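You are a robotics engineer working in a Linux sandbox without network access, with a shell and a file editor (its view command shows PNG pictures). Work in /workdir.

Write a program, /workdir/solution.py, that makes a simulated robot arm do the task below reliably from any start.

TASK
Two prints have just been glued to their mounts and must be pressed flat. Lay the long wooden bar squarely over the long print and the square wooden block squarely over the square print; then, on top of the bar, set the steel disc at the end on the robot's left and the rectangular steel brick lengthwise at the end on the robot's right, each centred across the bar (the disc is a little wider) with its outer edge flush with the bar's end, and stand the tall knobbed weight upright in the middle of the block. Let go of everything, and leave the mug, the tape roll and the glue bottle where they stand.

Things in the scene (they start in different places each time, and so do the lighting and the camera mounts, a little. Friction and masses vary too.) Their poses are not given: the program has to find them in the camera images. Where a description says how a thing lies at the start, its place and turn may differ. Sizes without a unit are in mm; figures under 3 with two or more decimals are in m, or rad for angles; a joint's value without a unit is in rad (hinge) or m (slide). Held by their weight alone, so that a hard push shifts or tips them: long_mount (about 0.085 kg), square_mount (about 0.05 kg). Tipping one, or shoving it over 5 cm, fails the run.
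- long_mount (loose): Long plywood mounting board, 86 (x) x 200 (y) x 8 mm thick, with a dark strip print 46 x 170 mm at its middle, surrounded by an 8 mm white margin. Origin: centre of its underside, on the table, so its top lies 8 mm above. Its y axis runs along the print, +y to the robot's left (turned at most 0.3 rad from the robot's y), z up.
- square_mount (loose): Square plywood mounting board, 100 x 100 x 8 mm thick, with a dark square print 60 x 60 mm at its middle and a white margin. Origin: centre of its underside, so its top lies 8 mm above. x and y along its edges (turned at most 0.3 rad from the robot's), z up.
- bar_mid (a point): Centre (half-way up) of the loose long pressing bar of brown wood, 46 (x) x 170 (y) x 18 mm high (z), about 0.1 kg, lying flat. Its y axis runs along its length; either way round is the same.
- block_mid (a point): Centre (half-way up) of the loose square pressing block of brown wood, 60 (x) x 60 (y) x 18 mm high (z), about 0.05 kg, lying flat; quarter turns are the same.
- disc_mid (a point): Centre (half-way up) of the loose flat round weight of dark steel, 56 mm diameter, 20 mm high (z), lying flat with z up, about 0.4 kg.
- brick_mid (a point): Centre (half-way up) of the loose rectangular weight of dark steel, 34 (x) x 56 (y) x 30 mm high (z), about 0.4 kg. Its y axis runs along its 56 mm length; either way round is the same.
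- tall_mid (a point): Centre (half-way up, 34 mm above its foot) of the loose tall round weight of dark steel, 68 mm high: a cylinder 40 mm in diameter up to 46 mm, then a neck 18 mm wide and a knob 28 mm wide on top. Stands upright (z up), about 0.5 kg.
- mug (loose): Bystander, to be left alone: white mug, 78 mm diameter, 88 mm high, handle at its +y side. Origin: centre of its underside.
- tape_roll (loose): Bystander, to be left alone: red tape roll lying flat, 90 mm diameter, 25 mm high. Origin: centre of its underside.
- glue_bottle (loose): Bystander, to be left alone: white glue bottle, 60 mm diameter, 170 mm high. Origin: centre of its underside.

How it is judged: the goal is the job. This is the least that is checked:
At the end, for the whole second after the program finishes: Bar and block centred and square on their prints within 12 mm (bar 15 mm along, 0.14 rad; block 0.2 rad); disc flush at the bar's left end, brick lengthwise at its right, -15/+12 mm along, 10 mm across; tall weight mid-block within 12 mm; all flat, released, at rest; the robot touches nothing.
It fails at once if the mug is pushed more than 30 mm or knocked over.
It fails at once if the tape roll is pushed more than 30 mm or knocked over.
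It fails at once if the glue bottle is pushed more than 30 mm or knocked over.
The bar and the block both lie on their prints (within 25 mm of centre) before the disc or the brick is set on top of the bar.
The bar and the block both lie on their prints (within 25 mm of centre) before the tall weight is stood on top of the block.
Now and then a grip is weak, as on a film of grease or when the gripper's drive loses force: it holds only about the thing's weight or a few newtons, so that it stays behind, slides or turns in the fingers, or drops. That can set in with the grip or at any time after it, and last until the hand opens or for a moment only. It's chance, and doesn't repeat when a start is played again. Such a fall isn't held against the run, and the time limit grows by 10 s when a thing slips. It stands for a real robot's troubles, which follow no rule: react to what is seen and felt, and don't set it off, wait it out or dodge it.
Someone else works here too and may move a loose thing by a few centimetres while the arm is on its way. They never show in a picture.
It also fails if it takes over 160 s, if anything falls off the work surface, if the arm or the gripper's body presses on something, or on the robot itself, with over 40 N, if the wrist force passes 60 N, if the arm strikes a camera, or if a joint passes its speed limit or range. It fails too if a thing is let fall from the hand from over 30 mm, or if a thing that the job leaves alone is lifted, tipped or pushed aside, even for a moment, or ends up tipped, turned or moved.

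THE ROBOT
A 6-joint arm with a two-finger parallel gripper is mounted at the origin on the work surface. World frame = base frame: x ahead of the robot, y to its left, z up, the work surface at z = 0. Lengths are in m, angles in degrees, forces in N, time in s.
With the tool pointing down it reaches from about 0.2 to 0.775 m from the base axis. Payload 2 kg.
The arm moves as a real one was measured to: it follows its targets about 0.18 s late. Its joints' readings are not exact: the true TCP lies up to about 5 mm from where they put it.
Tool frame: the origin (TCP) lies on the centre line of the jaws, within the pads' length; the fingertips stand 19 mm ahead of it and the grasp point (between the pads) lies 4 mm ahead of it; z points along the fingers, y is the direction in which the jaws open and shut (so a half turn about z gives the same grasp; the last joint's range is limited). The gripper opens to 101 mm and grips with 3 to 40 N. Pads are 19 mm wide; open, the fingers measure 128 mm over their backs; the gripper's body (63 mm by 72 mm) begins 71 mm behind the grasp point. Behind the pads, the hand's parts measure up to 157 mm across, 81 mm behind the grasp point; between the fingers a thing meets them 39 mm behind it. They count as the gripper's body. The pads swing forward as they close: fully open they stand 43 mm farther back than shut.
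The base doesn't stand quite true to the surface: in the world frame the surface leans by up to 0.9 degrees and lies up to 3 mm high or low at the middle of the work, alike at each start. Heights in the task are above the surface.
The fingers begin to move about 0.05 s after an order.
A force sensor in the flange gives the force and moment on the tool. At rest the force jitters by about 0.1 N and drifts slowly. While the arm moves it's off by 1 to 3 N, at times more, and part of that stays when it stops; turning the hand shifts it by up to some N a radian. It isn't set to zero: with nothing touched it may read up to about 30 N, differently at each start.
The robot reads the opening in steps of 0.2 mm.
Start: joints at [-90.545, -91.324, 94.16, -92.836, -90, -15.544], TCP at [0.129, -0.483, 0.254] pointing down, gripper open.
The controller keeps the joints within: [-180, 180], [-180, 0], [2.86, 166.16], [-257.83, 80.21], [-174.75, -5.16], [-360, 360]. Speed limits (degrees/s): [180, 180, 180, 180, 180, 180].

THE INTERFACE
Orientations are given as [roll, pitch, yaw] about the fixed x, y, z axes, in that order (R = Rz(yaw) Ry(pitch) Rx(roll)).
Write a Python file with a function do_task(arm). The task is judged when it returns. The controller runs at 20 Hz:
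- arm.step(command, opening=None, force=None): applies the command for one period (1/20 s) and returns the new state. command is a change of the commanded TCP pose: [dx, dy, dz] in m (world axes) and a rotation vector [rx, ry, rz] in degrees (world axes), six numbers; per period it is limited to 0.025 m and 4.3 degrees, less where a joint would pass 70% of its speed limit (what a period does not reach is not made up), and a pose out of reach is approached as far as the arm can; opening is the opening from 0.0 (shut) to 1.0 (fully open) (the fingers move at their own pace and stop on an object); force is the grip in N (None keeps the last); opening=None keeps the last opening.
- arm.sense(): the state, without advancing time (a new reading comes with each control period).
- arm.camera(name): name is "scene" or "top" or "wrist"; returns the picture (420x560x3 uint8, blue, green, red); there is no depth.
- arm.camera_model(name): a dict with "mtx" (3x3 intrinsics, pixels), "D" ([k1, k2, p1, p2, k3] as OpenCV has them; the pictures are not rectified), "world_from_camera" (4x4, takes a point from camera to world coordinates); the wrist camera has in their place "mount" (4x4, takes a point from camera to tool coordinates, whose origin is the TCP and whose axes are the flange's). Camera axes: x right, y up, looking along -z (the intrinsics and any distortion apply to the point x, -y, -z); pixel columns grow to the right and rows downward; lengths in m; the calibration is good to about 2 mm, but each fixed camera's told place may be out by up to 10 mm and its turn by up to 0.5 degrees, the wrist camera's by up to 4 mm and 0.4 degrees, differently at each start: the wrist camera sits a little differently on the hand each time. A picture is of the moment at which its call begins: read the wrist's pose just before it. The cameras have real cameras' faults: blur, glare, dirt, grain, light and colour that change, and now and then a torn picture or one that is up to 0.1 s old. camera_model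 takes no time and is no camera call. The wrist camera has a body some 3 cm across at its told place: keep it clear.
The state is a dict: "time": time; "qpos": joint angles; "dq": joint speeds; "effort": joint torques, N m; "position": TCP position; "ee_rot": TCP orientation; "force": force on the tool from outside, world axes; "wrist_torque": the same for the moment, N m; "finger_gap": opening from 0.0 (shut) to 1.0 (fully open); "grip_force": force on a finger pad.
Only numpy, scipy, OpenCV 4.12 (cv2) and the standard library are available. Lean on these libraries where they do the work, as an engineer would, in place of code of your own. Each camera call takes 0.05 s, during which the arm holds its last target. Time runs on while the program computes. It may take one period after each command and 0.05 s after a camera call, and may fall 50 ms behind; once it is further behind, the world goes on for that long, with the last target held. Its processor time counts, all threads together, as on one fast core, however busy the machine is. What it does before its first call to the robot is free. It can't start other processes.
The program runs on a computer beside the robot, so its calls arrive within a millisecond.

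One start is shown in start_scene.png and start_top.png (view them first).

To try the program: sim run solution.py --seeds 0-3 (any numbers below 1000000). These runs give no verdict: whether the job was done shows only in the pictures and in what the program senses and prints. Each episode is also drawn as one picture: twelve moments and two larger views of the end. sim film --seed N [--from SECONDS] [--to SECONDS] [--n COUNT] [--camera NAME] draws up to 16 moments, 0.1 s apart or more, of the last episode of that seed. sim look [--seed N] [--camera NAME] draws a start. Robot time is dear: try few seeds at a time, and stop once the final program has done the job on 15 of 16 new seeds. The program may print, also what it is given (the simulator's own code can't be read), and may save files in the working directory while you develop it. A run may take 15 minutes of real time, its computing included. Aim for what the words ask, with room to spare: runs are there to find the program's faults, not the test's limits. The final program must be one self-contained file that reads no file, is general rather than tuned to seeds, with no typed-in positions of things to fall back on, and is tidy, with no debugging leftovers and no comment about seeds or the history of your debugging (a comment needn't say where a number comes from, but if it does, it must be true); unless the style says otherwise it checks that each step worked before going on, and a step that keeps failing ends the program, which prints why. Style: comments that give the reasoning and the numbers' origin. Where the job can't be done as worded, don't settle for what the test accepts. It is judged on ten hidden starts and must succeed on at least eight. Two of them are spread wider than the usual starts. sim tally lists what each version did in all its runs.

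View /workdir/start_scene.png

View /workdir/start_top.png

```bash
cd /workdir; ls -la; sim --help; sim run --help; sim look --help; sim film --help; nproc; python3 -c "import cv2,scipy,numpy;print(cv2.__version__,scipy.__version__,numpy.__version__)"
```

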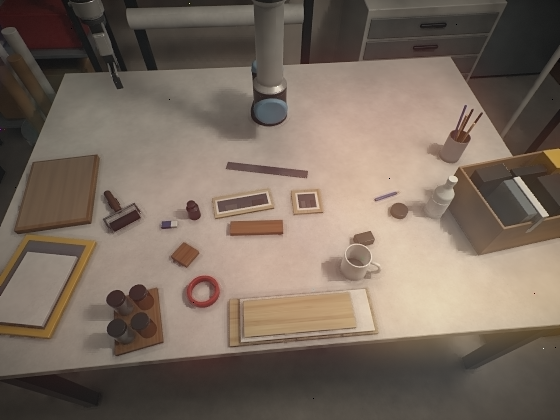

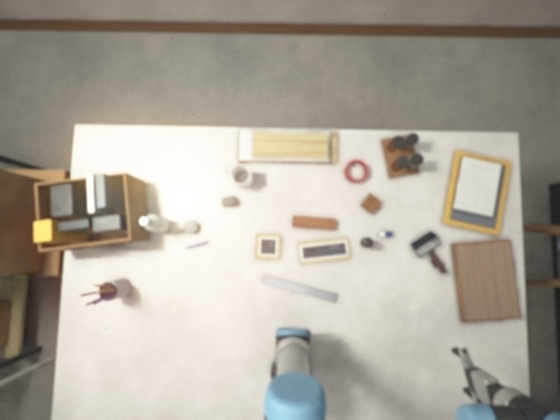

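```text
total 528
drwxr-xr-x  3 agent agent   4096 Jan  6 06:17 .
drwxr-xr-x 23 root  root    4096 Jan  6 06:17 ..
drwxr-xr-x  2 agent agent   4096 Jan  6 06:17 pics
-rw-r--r--  1 agent agent 249140 Jan  1  1970 start_scene.png
-rw-r--r--  1 agent agent 276294 Jan  1  1970 start_top.png
usage: sim [-h] {run,look,film,tally} ...

positional arguments:
  {run,look,film,tally}

options:
  -h, --help            show this help message and exit
usage: sim run [-h] [--seeds SEEDS] [--film] program

positional arguments:
  program

options:
  -h, --help     show this help message and exit
  --seeds SEEDS
  --film
usage: sim look [-h] [--seed SEED] [--camera CAMERA]

options:
  -h, --help       show this help message and exit
  --seed SEED
  --camera CAMERA
usage: sim film [-h] [--seed SEED] [--from START] [--to STOP] [--n N]
                [--camera CAMERA]

options:
  -h, --help       show this help message and exit
  --seed SEED
  --from START
  --to STOP
  --n N
  --camera CAMERA
4
4.12.0 1.16.1 2.3.5
```

```bash
cd /workdir; for s in 0 1 2 3 4 5; do sim look --seed $s --camera scene; sim look --seed $s --camera top; done; sim look --seed 0 --camera wrist; ls pics; sim tally
```

```text
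picture: /workdir/pics/look_1.png
picture: /workdir/pics/look_2.png
picture: /workdir/pics/look_3.png
picture: /workdir/pics/look_4.png
picture: /workdir/pics/look_5.png
picture: /workdir/pics/look_6.png
picture: /workdir/pics/look_7.png
picture: /workdir/pics/look_8.png
picture: /workdir/pics/look_9.png
picture: /workdir/pics/look_10.png
picture: /workdir/pics/look_11.png
picture: /workdir/pics/look_12.png
picture: /workdir/pics/look_13.png
look_1.png
look_10.png
look_11.png
look_12.png
look_13.png
look_2.png
look_3.png
look_4.png
look_5.png
look_6.png
look_7.png
look_8.png
look_9.png
no runs yet
```

```bash
cd /workdir; python3 -c "
import cv2,numpy as np
L=lambda i:cv2.imread(f'pics/look_{i}.png')
print(L(1).shape)
cv2.imwrite('a.png',np.vstack([np.hstack([L(i) for i in r]) for r in ((1,3,5),(7,9,11))]))
cv2.imwrite('b.png',np.vstack([np.hstack([L(i) for i in r]) for r in ((2,4,6),(8,10,12))]))
"
```

View /workdir/a.png

View /workdir/b.png

View /workdir/pics/look_13.png

```text
(420, 560, 3)
```

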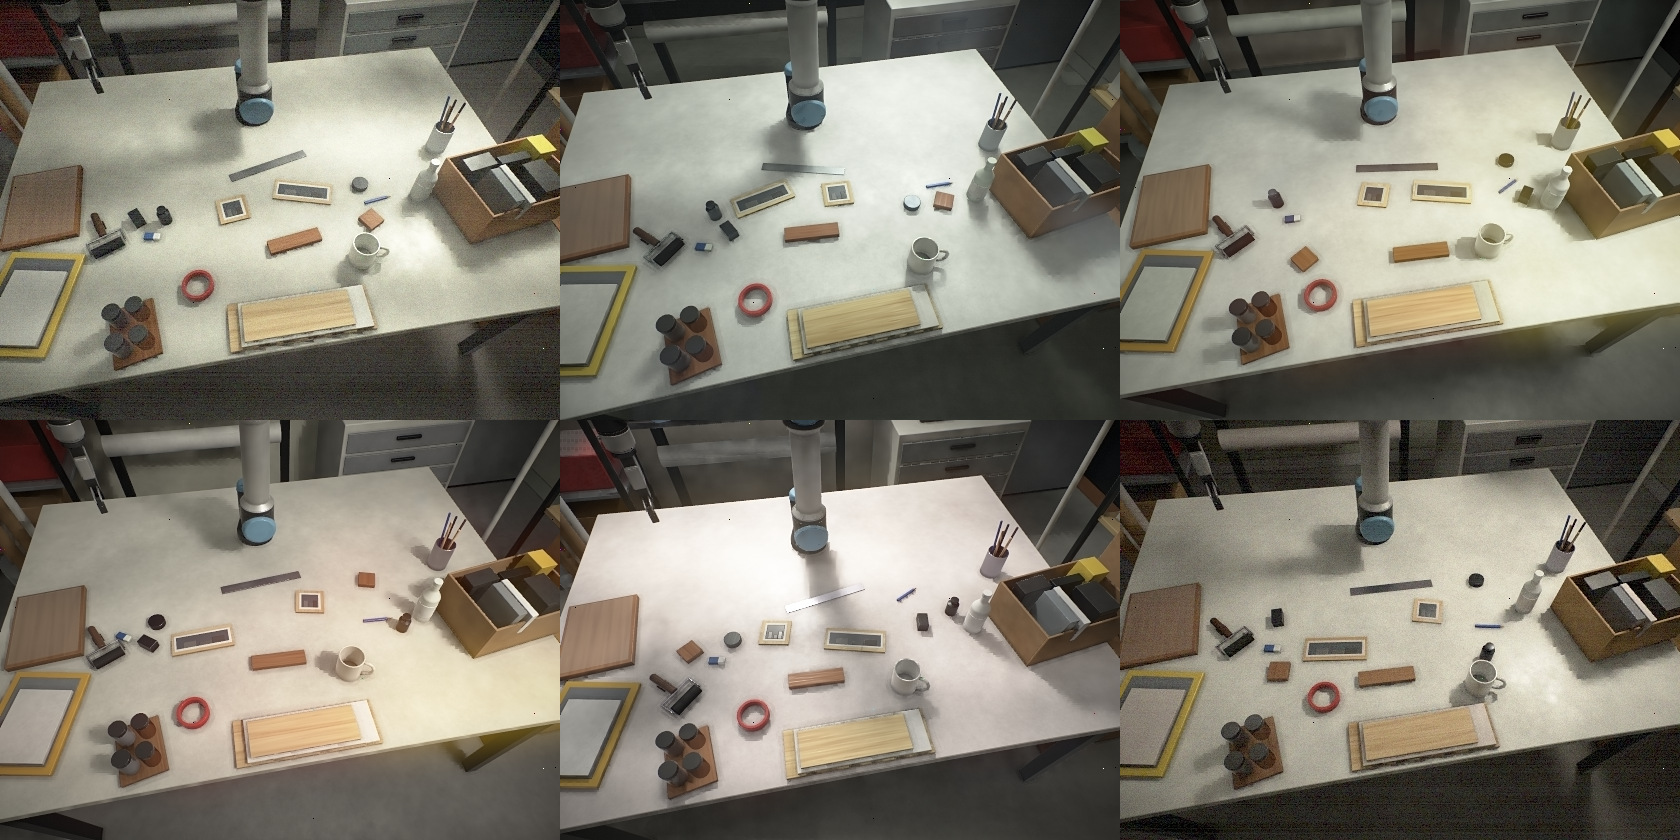

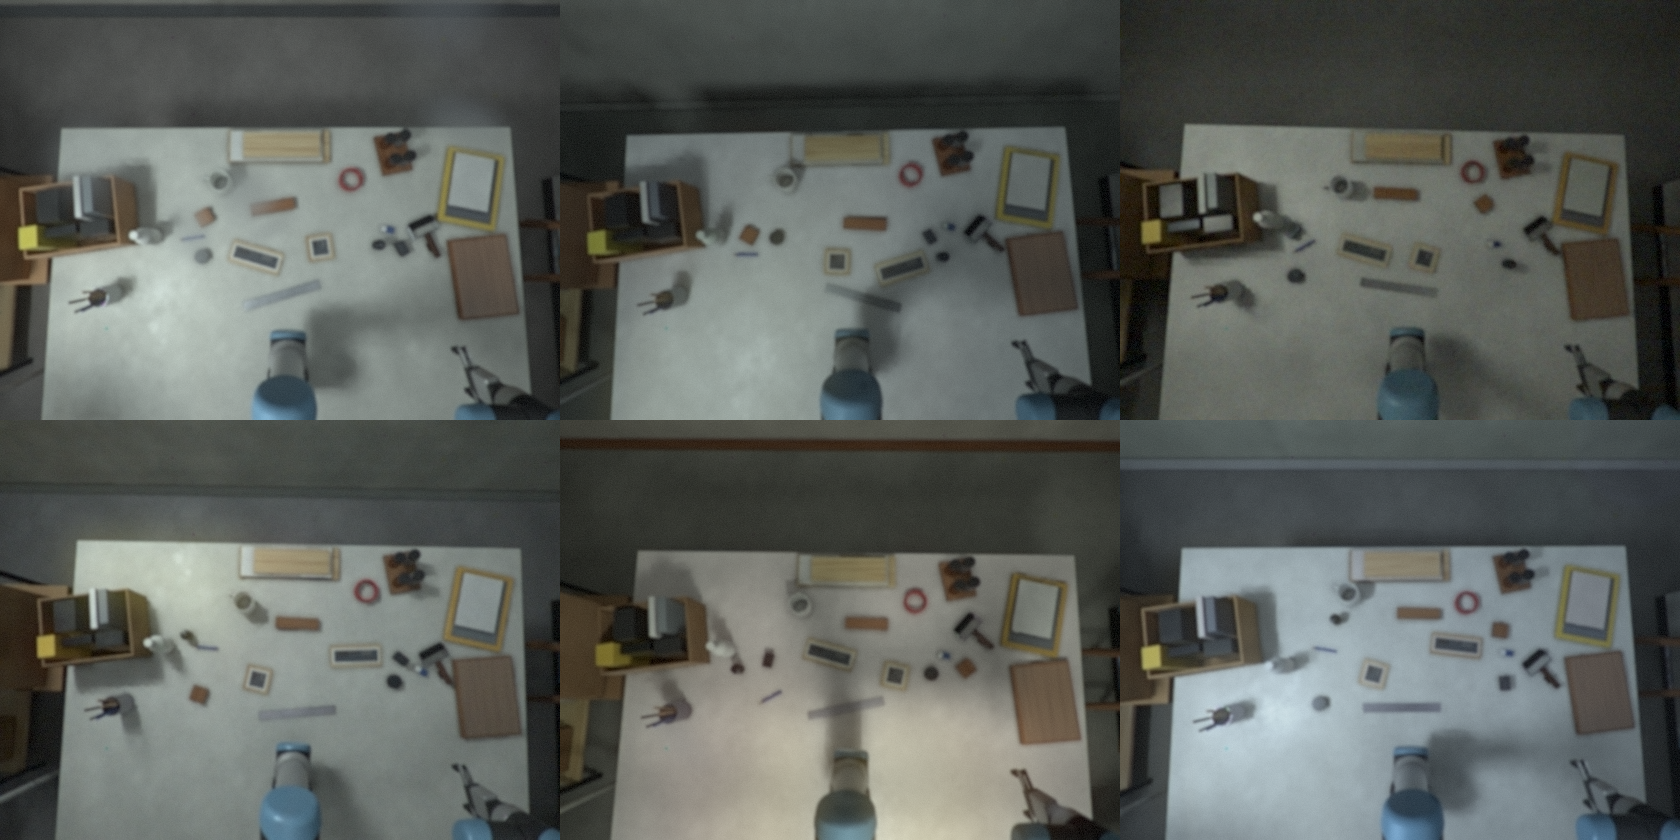

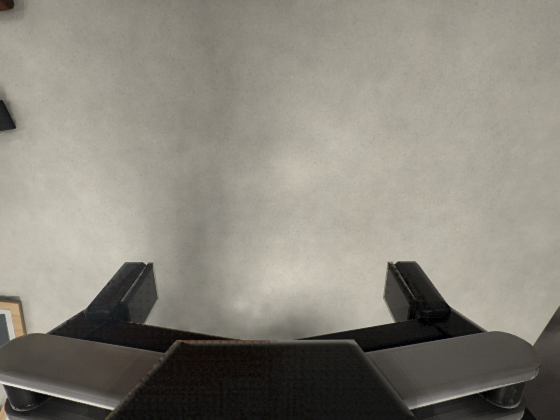

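```bash
cd /workdir; mkdir -p dev data; cat > dev/p0.py <<'E'
import numpy as np
def do_task(arm):
    np.set_printoptions(precision=4,suppress=True,linewidth=150)
    for n in ('scene','top','wrist'): print(n,arm.camera_model(n))
    print(arm.sense())
    for i in range(30):
        s=arm.step([0]*6,opening=0.0,force=20)
        print(round(s['time'],2),s['finger_gap'],s['grip_force'],s['position'])
E
sim run dev/p0.py --seeds 0
```

```text
seed 0: ran (2.8 s)
  peaks (forces smoothed over 0.04 s; joint_speed as a share of its limit): {'wrist_N': 0.16, 'joint_speed': 0.0}
  printed:
    scene {'mtx': array([[354.9   ,   0.    , 281.5125],
           [  0.    , 354.9   , 221.6625],
           [  0.    ,   0.    ,   1.    ]]), 'D': array([0.028, 0.   , 0.   , 0.   , 0.   ]), 'world_from_camera': array([[ 0.164 , -0.82  ,  0.5483,  1.1817],
           [ 0.9863,  0.1258, -0.1069, -0.0944],
           [ 0.0187,  0.5583,  0.8294,  0.9794],
           [ 0.    ,  0.    ,  0.    ,  1.    ]])}
    top {'mtx': array([[306.53,   0.  , 284.54],
           [  0.  , 306.53, 218.32],
           [  0.  ,   0.  ,   1.  ]]), 'D': array([0., 0., 0., 0., 0.]), 'world_from_camera': array([[-0.0102,  0.9949, -0.1   ,  0.4699],
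           [-0.9999, -0.011 , -0.0082, -0.0002],
           [-0.0093,  0.0999,  0.995 ,  1.1869],
           [ 0.    ,  0.    ,  0.    ,  1.    ]])}
    wrist {'mtx': array([[342.44  ,   0.    , 282.3263],
           [  0.    , 342.0463, 209.6225],
           [  0.    ,   0.    ,   1.    ]]), 'D': array([-0.0546,  0.0603,  0.0001,  0.0009, -0.0196]), 'mount': array([[ 0.0002,  0.9313,  0.3643,  0.0813],
           [ 1.    , -0.0001, -0.0003,  0.0072],
           [-0.0003,  0.3643, -0.9313, -0.1538],
           [ 0.    ,  0.    ,  0.    ,  1.    ]])}
    {'time': 0.0, 'qpos': array([-90.5454, -91.3244,  94.1619, -92.8357, -90.0002, -15.5469]), 'dq': array([ 0.0517, -0.0074, -0.0568, -0.0659, -0.0943, -0.014 ]), 'effort': array([ -0.265 , -21.0911, -22.5424,  -2.4752,  -0.0281,   0.0183]), 'position': array([ 0.1294, -0.4829,  0.254 ]), 'ee_rot': array([-179.9997,    0.0018,  -74.9986]), 'force': array([  5.5158,  10.5968, -17.7493]), 'wrist_torque': array([ 0.3681, -0.0209,  0.1024]), 'grip_force': 0.0, 'finger_gap': 1.0007936507936508}
    0.05 1.0007936507936508 0.0 [ 0.1294 -0.483   0.254 ]
    0.1 0.9739682539682539 0.0 [ 0.1294 -0.4829  0.254 ]
    0.15 0.9388888888888888 0.0 [ 0.1294 -0.483   0.254 ]
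    0.2 0.8934920634920634 0.0 [ 0.1294 -0.4829  0.254 ]
    0.25 0.8419047619047618 0.0 [ 0.1294 -0.4829  0.254 ]
    0.3 0.78 0.0 [ 0.1294 -0.4829  0.254 ]
    0.35 0.7119047619047618 0.0 [ 0.1294 -0.483   0.254 ]
    0.4 0.6376190476190475 0.0 [ 0.1294 -0.483   0.254 ]
    0.45 0.5550793650793651 0.0 [ 0.1294 -0.4829  0.254 ]
    0.5 0.46841269841269834 0.0 [ 0.1294 -0.483   0.254 ]
    0.55 0.38587301587301587 0.0 [ 0.1294 -0.483   0.254 ]
    0.6 0.3198412698412698 0.0 [ 0.1294 -0.483   0.254 ]
    0.65 0.2579365079365079 0.0 [ 0.1294 -0.483   0.254 ]
    0.7 0.19396825396825396 0.0 [ 0.1294 -0.483   0.254 ]
    0.75 0.13206349206349205 0.0 [ 0.1294 -0.4829  0.254 ]
    0.8 0.06809523809523808 0.0 [ 0.1294 -0.483   0.254 ]
    0.85 0.008253968253968253 0.0 [ 0.1294 -0.483   0.254 ]
    0.9 0.0 0.0 [ 0.1294 -0.4829  0.254 ]
    0.95 -0.0 0.0 [ 0.1294 -0.483   0.254 ]
    1.0 -0.0 0.0 [ 0.1294 -0.483   0.254 ]
    1.05 -0.0 0.0 [ 0.1294 -0.483   0.254 ]
    1.1 -0.0 0.0 [ 0.1294 -0.4829  0.254 ]
    1.15 -0.0 0.0 [ 0.1294 -0.4829  0.254 ]
    1.2 -0.0 0.0 [ 0.1294 -0.483   0.254 ]
    1.25 -0.0 0.0 [ 0.1294 -0.4829  0.254 ]
    1.3 -0.0 0.0 [ 0.1294 -0.483   0.254 ]
    1.35 -0.0 0.0 [ 0.1294 -0.483   0.254 ]
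    1.4 -0.0 0.0 [ 0.1294 -0.483   0.254 ]
    1.45 -0.0 0.0 [ 0.1294 -0.483   0.254 ]
    1.5 -0.0 0.0 [ 0.1294 -0.483   0.254 ]
seed 0 drawn, picture: /workdir/pics/film_1_0.png
1 run
```

```bash
cd /workdir; cat > dev/lib.py <<'E'
import numpy as np, cv2, pickle, os, time
from scipy.spatial.transform import Rotation as Rot
def down(yaw): return Rot.from_euler('xyz',[180,0,yaw],degrees=True)
class R:
    def __init__(s,arm):
        s.arm=arm; s.s=arm.sense(); s.p=s.s['position'].copy(); s.yaw=s.s['ee_rot'][2]; s.shots=[]; s.log=[]
        s.models={n:arm.camera_model(n) for n in('scene','top','wrist')}
    def step(s,d=(0,0,0),dy=0,**k):
        s.s=s.arm.step([*d,0,0,dy],**k); s.p=s.p+d; s.yaw+=dy; s.log.append((s.s,s.p.copy(),s.yaw)); return s.s
    def wait(s,n,**k):
        for _ in range(n): s.step(**k)
    def move(s,p,yaw=None,v=.3,**k):
        p=np.array(p,float); yaw=s.yaw if yaw is None else yaw
        d=p-s.p; dy=yaw-s.yaw
        n=int(max(np.linalg.norm(d)/v*1.5*20,abs(dy)/3.8*1.5,6))+1
        t=np.linspace(0,1,n+1); u=np.diff(3*t**2-2*t**3)
        for a in u: s.step(d*a,dy*a,**k)
    def shot(s,n):
        st=s.arm.sense(); s.shots.append((n,st,s.arm.camera(n)))
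    def save(s,tag):
        i=0
        while os.path.exists(f'/workdir/data/{tag}_{i}.pk'): i+=1
        pickle.dump(dict(models=s.models,shots=s.shots,log=s.log),open(f'/workdir/data/{tag}_{i}.pk','wb')); print('saved',tag,i)
def survey(r):
    for i in range(3): r.shot('scene'); r.shot('top')
    for p,yaw in (((.45,-.33,.32),-20),((.53,-.12,.32),0),((.53,.12,.32),0),((.45,.33,.32),20)):
        r.move(p,yaw); r.wait(8); r.shot('wrist'); r.shot('wrist'); print(r.s['time'],r.s['position']-r.p,r.s['ee_rot'],r.s['qpos'])
def touch(r,v=.0005):
    r.wait(6); f0=np.mean([r.step()['force'][2] for _ in range(4)])
    tr=[]
    for i in range(200):
        s=r.step((0,0,-v)); tr.append((s['position'][2],r.p[2],s['force'][2]-f0))
        if s['force'][2]-f0>4: break
    for i in range(5):
        s=r.step((0,0,0)); tr.append((s['position'][2],r.p[2],s['force'][2]-f0))
    print('touch',r.p[:2],'gap',s['finger_gap'],' '.join(f'{a*1e3:.1f}/{b*1e3:.1f}:{c:.1f}' for a,b,c in tr[-9:]))
    return tr[-6][0]
E
cat dev/lib.py > dev/p1.py; cat >> dev/p1.py <<'E'
def do_task(arm):
    np.set_printoptions(precision=4,suppress=True,linewidth=150)
    r=R(arm); survey(r)
    r.move((.3,.2,.25),0); r.move((.27,.2,.1),0); r.wait(20,opening=0); z=.03
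    for o in (0,.2,.35,.46,.6,.7,.8,.9,1):
        r.wait(8,opening=o); r.move((.27,.2,z+.003)); r.shot('wrist'); z=touch(r); r.move(r.p+[0,0,.006])
    r.move(r.p+[0,0,.1]); r.save('s')
E
sim run dev/p1.py --seeds 0
```

```text
seed 0: stopped at 13.88 s: the force at the wrist passed 60 N (13.88 s)
  peaks (forces smoothed over 0.04 s; joint_speed as a share of its limit): {'wrist_N': 63.06, 'joint_speed': 0.26}
  printed:
    2.55 [-0.0001 -0.0001 -0.    ] [179.999   -0.0013 -20.0263] [-50.165  -82.8628  75.5692 -82.7081 -90.0002 -30.1387]
    4.2 [-0.0001 -0.0002  0.    ] [179.9976  -0.0013  -0.022 ] [-27.0599 -84.9282  77.867  -82.9411 -90.0016 -27.0379]
    5.9 [ 0.     -0.0003  0.    ] [179.9998  -0.0009   0.0034] [ -1.5456 -84.9309  77.8725 -82.9425 -90.0002  -1.549 ]
    7.55 [ 0.0001 -0.0003 -0.    ] [-179.9996    0.0019   19.9767] [ 22.3316 -82.8628  75.5651 -82.7005 -89.9995   2.3549]
seed 0 drawn, picture: /workdir/pics/film_2_0.png
1 run
```

View /workdir/pics/film_2_0.png

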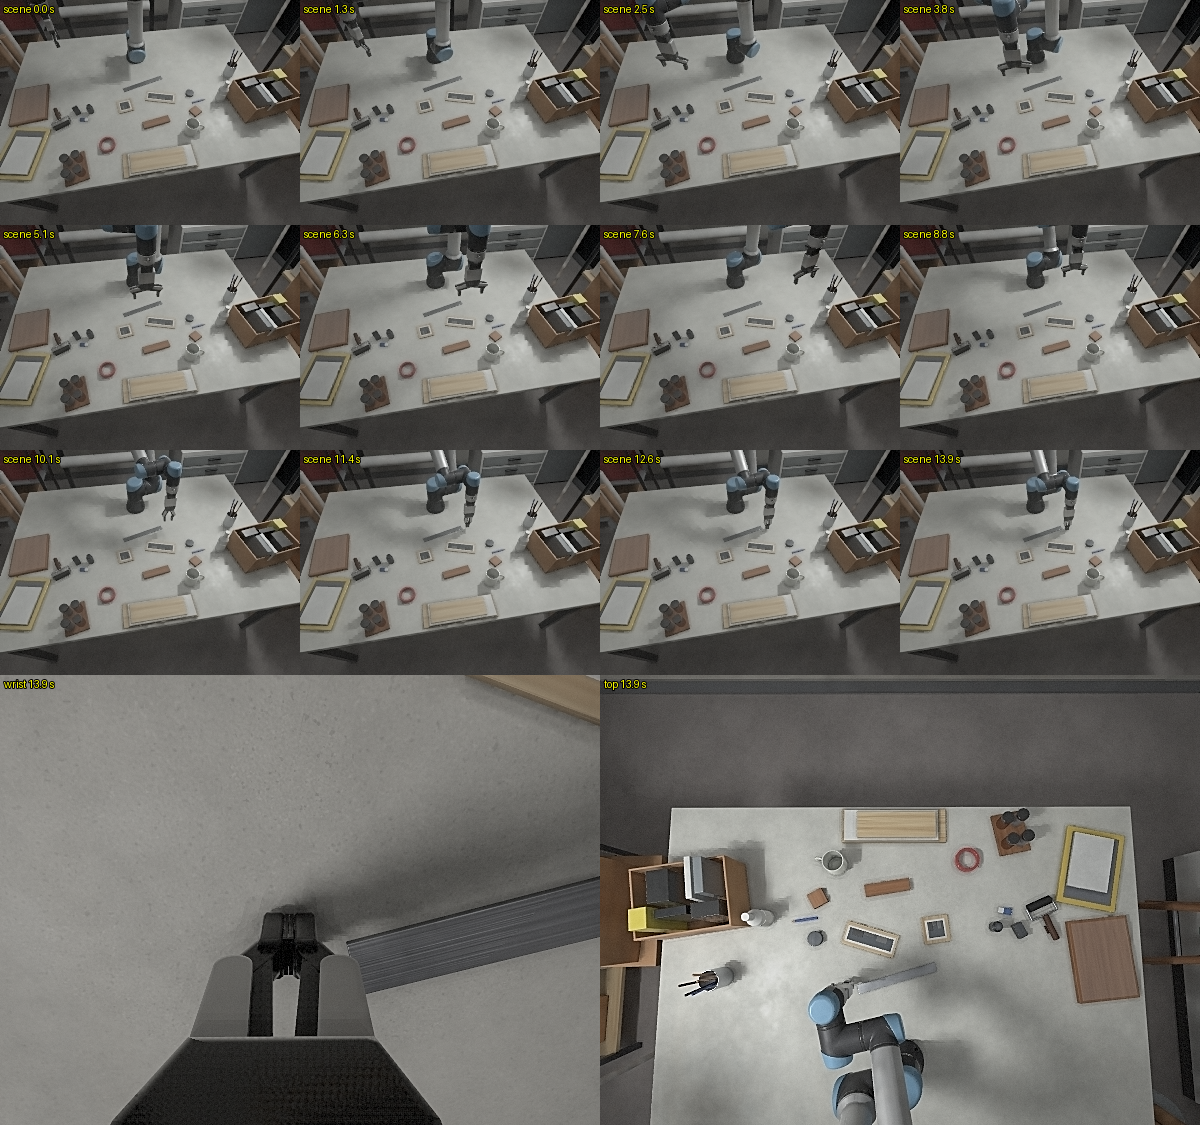

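```bash
cd /workdir; python3 - <<'E'
s=open('dev/lib.py').read()
s=s[:s.index('def touch')]+'''def touch(r,v=.0002):
    r.wait(5); f0=np.mean([r.step()['force'][2] for _ in range(3)])
    tr=[]
    for i in range(300):
        s=r.step((0,0,-v)); tr.append((s['position'][2],r.p[2],s['force'][2]-f0))
        if s['force'][2]-f0>2: break
    z=s['position'][2]
    for i in range(5):
        s=r.step((0,0,.003 if i==0 else 0)); tr.append((s['position'][2],r.p[2],s['force'][2]-f0))
    print('touch',r.p[:2],r.yaw,'gap %.3f'%s['finger_gap'],' '.join(f'{a*1e3:.2f}/{b*1e3:.1f}:{c:.1f}' for a,b,c in tr[-8:]),flush=True)
    return z
'''
open('dev/lib.py','w').write(s)
E
cat dev/lib.py > dev/p1.py; cat >> dev/p1.py <<'E'
def do_task(arm):
    np.set_printoptions(precision=4,suppress=True,linewidth=150)
    r=R(arm); survey(r); r.save('s')
    r.move((.25,.28,.25),0); r.move((.25,.28,.1),0); r.wait(20,opening=0); z=.028
    for o in (0,.2,.35,.46,.6,.7,.8,.9,1):
        r.wait(8,opening=o); r.move((.25,.28,z+.002)); r.shot('wrist'); z=touch(r)
    r.move(r.p+[0,0,.1]); r.save('t')
E
sim run dev/p1.py --seeds 1
```

```text
seed 1: ran (45.1 s)
  peaks (forces smoothed over 0.04 s; joint_speed as a share of its limit): {'wrist_N': 14.83, 'joint_speed': 0.27}
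  printed:
    2.55 [-0.0002 -0.0001 -0.    ] [179.9997  -0.0001 -20.0256] [-50.165  -82.8655  75.5734 -82.7081 -90.0002 -30.1394]
    4.2 [-0.0001 -0.0002 -0.    ] [-180.        0.0005   -0.0213] [-27.0606 -84.9282  77.8712 -82.9425 -90.0002 -27.0393]
    5.95 [-0.     -0.0002  0.    ] [179.9977  -0.0001   0.0069] [ -1.5429 -84.9316  77.8732 -82.9418 -90.0023  -1.5497]
    7.6 [ 0.0001 -0.0002  0.    ] [179.9985  -0.0023  19.9843] [ 22.3357 -82.8621  75.5637 -82.7039 -90.0016   2.3514]
    saved s 0
    touch [0.25 0.28] 0.0 gap -0.000 17.09/16.4:-0.2 16.89/16.2:-0.2 16.72/16.0:3.0 16.63/19.0:9.6 16.81/19.0:-0.2 17.38/19.0:-0.2 17.96/19.0:-0.1 18.38/19.0:-0.2
    touch [0.25 0.28] 0.0 gap 0.200 15.60/14.9:0.4 15.42/14.7:0.1 15.23/14.5:5.9 15.16/17.5:12.4 15.37/17.5:0.1 15.91/17.5:0.4 16.49/17.5:0.3 16.89/17.5:0.2
    touch [0.25 0.28] 0.0 gap 0.351 13.12/12.4:-0.3 12.92/12.2:1.0 12.81/12.0:9.4 12.75/15.0:15.8 12.95/15.0:1.6 13.45/15.0:-0.3 14.02/15.0:-0.2 14.41/15.0:-0.3
    touch [0.25 0.28] 0.0 gap 0.460 10.71/10.0:0.5 10.52/9.8:0.3 10.33/9.6:3.7 10.23/12.6:10.9 10.40/12.6:0.1 10.99/12.6:0.2 11.57/12.6:0.5 11.98/12.6:0.2
    touch [0.25 0.28] 0.0 gap 0.600 6.02/5.3:0.2 5.82/5.1:1.9 5.73/4.9:10.2 5.64/7.9:16.5 5.84/7.9:1.8 6.35/7.9:0.4 6.90/7.9:0.4 7.33/7.9:0.5
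    touch [0.25 0.28] 0.0 gap 0.700 1.83/1.1:0.3 1.63/0.9:0.1 1.47/0.7:5.6 1.38/3.7:12.4 1.57/3.7:0.0 2.12/3.7:-0.2 2.71/3.7:0.4 3.10/3.7:0.2
    touch [0.25 0.28] 0.0 gap 0.801 -3.84/-4.5:0.5 -4.03/-4.7:0.1 -4.18/-4.9:7.2 -4.26/-1.9:13.5 -4.09/-1.9:1.3 -3.53/-1.9:0.2 -2.96/-1.9:0.1 -2.55/-1.9:0.2
    touch [0.25 0.28] 0.0 gap 0.900 -11.48/-12.2:0.3 -11.69/-12.4:0.2 -11.88/-12.6:2.6 -11.99/-9.6:8.9 -11.80/-9.6:-0.1 -11.20/-9.6:0.1 -10.61/-9.6:-0.0 -10.21/-9.6:0.1
    touch [0.25 0.28] 0.0 gap 1.001 -25.19/-25.9:-0.0 -25.38/-26.1:0.2 -25.56/-26.3:4.1 -25.65/-23.3:14.1 -25.47/-23.3:-0.1 -24.88/-23.3:0.4 -24.31/-23.3:0.1 -23.89/-23.3:0.1
    saved t 0
seed 1 drawn, picture: /workdir/pics/film_3_1.png
1 run
```

```bash
cd /workdir; python3 -c "
import cv2,numpy as np,pickle
d=pickle.load(open('data/s_0.pk','rb'))
w=[s[2] for s in d['shots'] if s[0]=='wrist'][::2]
cv2.imwrite('a.png',cv2.resize(np.vstack([np.hstack(w[:2]),np.hstack(w[2:])]),None,fx=1.5,fy=1.5,interpolation=cv2.INTER_CUBIC))
d=pickle.load(open('data/t_0.pk','rb'))
w=[s[2] for s in d['shots'] if s[0]=='wrist'][8:]
cv2.imwrite('b.png',np.vstack([np.hstack(w[i:i+3]) for i in (0,3,6)]))
print(d['models'])
"
```

View /workdir/a.png

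View /workdir/b.png

```text
{'scene': {'mtx': array([[354.9   ,   0.    , 281.5125],
       [  0.    , 354.9   , 221.6625],
       [  0.    ,   0.    ,   1.    ]]), 'D': array([0.028, 0.   , 0.   , 0.   , 0.   ]), 'world_from_camera': array([[ 0.20596231, -0.80349759,  0.55854378,  1.1864298 ],
       [ 0.97834556,  0.15713242, -0.13471959, -0.11418911],
       [ 0.02048153,  0.57419599,  0.81846165,  0.93695838],
       [ 0.        ,  0.        ,  0.        ,  1.        ]])}, 'top': {'mtx': array([[306.53,   0.  , 284.54],
       [  0.  , 306.53, 218.32],
       [  0.  ,   0.  ,   1.  ]]), 'D': array([0., 0., 0., 0., 0.]), 'world_from_camera': array([[-0.01988931,  0.99374528, -0.10988509,  0.44733708],
       [-0.99966579, -0.0215815 , -0.0142317 ,  0.01170632],
       [-0.01651417,  0.10956531,  0.9938424 ,  1.20474481],
       [ 0.        ,  0.        ,  0.        ,  1.        ]])}, 'wrist': {'mtx': array([[342.44   ,   0.     , 282.32625],
       [  0.     , 342.04625, 209.6225 ],
       [  0.     ,   0.     ,   1.     ]]), 'D': array([-5.458e-02,  6.029e-02,  8.000e-05,  9.400e-04, -1.958e-02]), 'mount': array([[ 1.84186648e-04,  9.31290563e-01,  3.64277166e-01,
         8.12757809e-02],
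       [ 9.99999948e-01, -7.48967403e-05, -3.14145441e-04,
         7.15031842e-03],
       [-2.65277512e-04,  3.64277205e-01, -9.31290528e-01,
        -1.53763611e-01],
       [ 0.00000000e+00,  0.00000000e+00,  0.00000000e+00,
         1.00000000e+00]])}}
```

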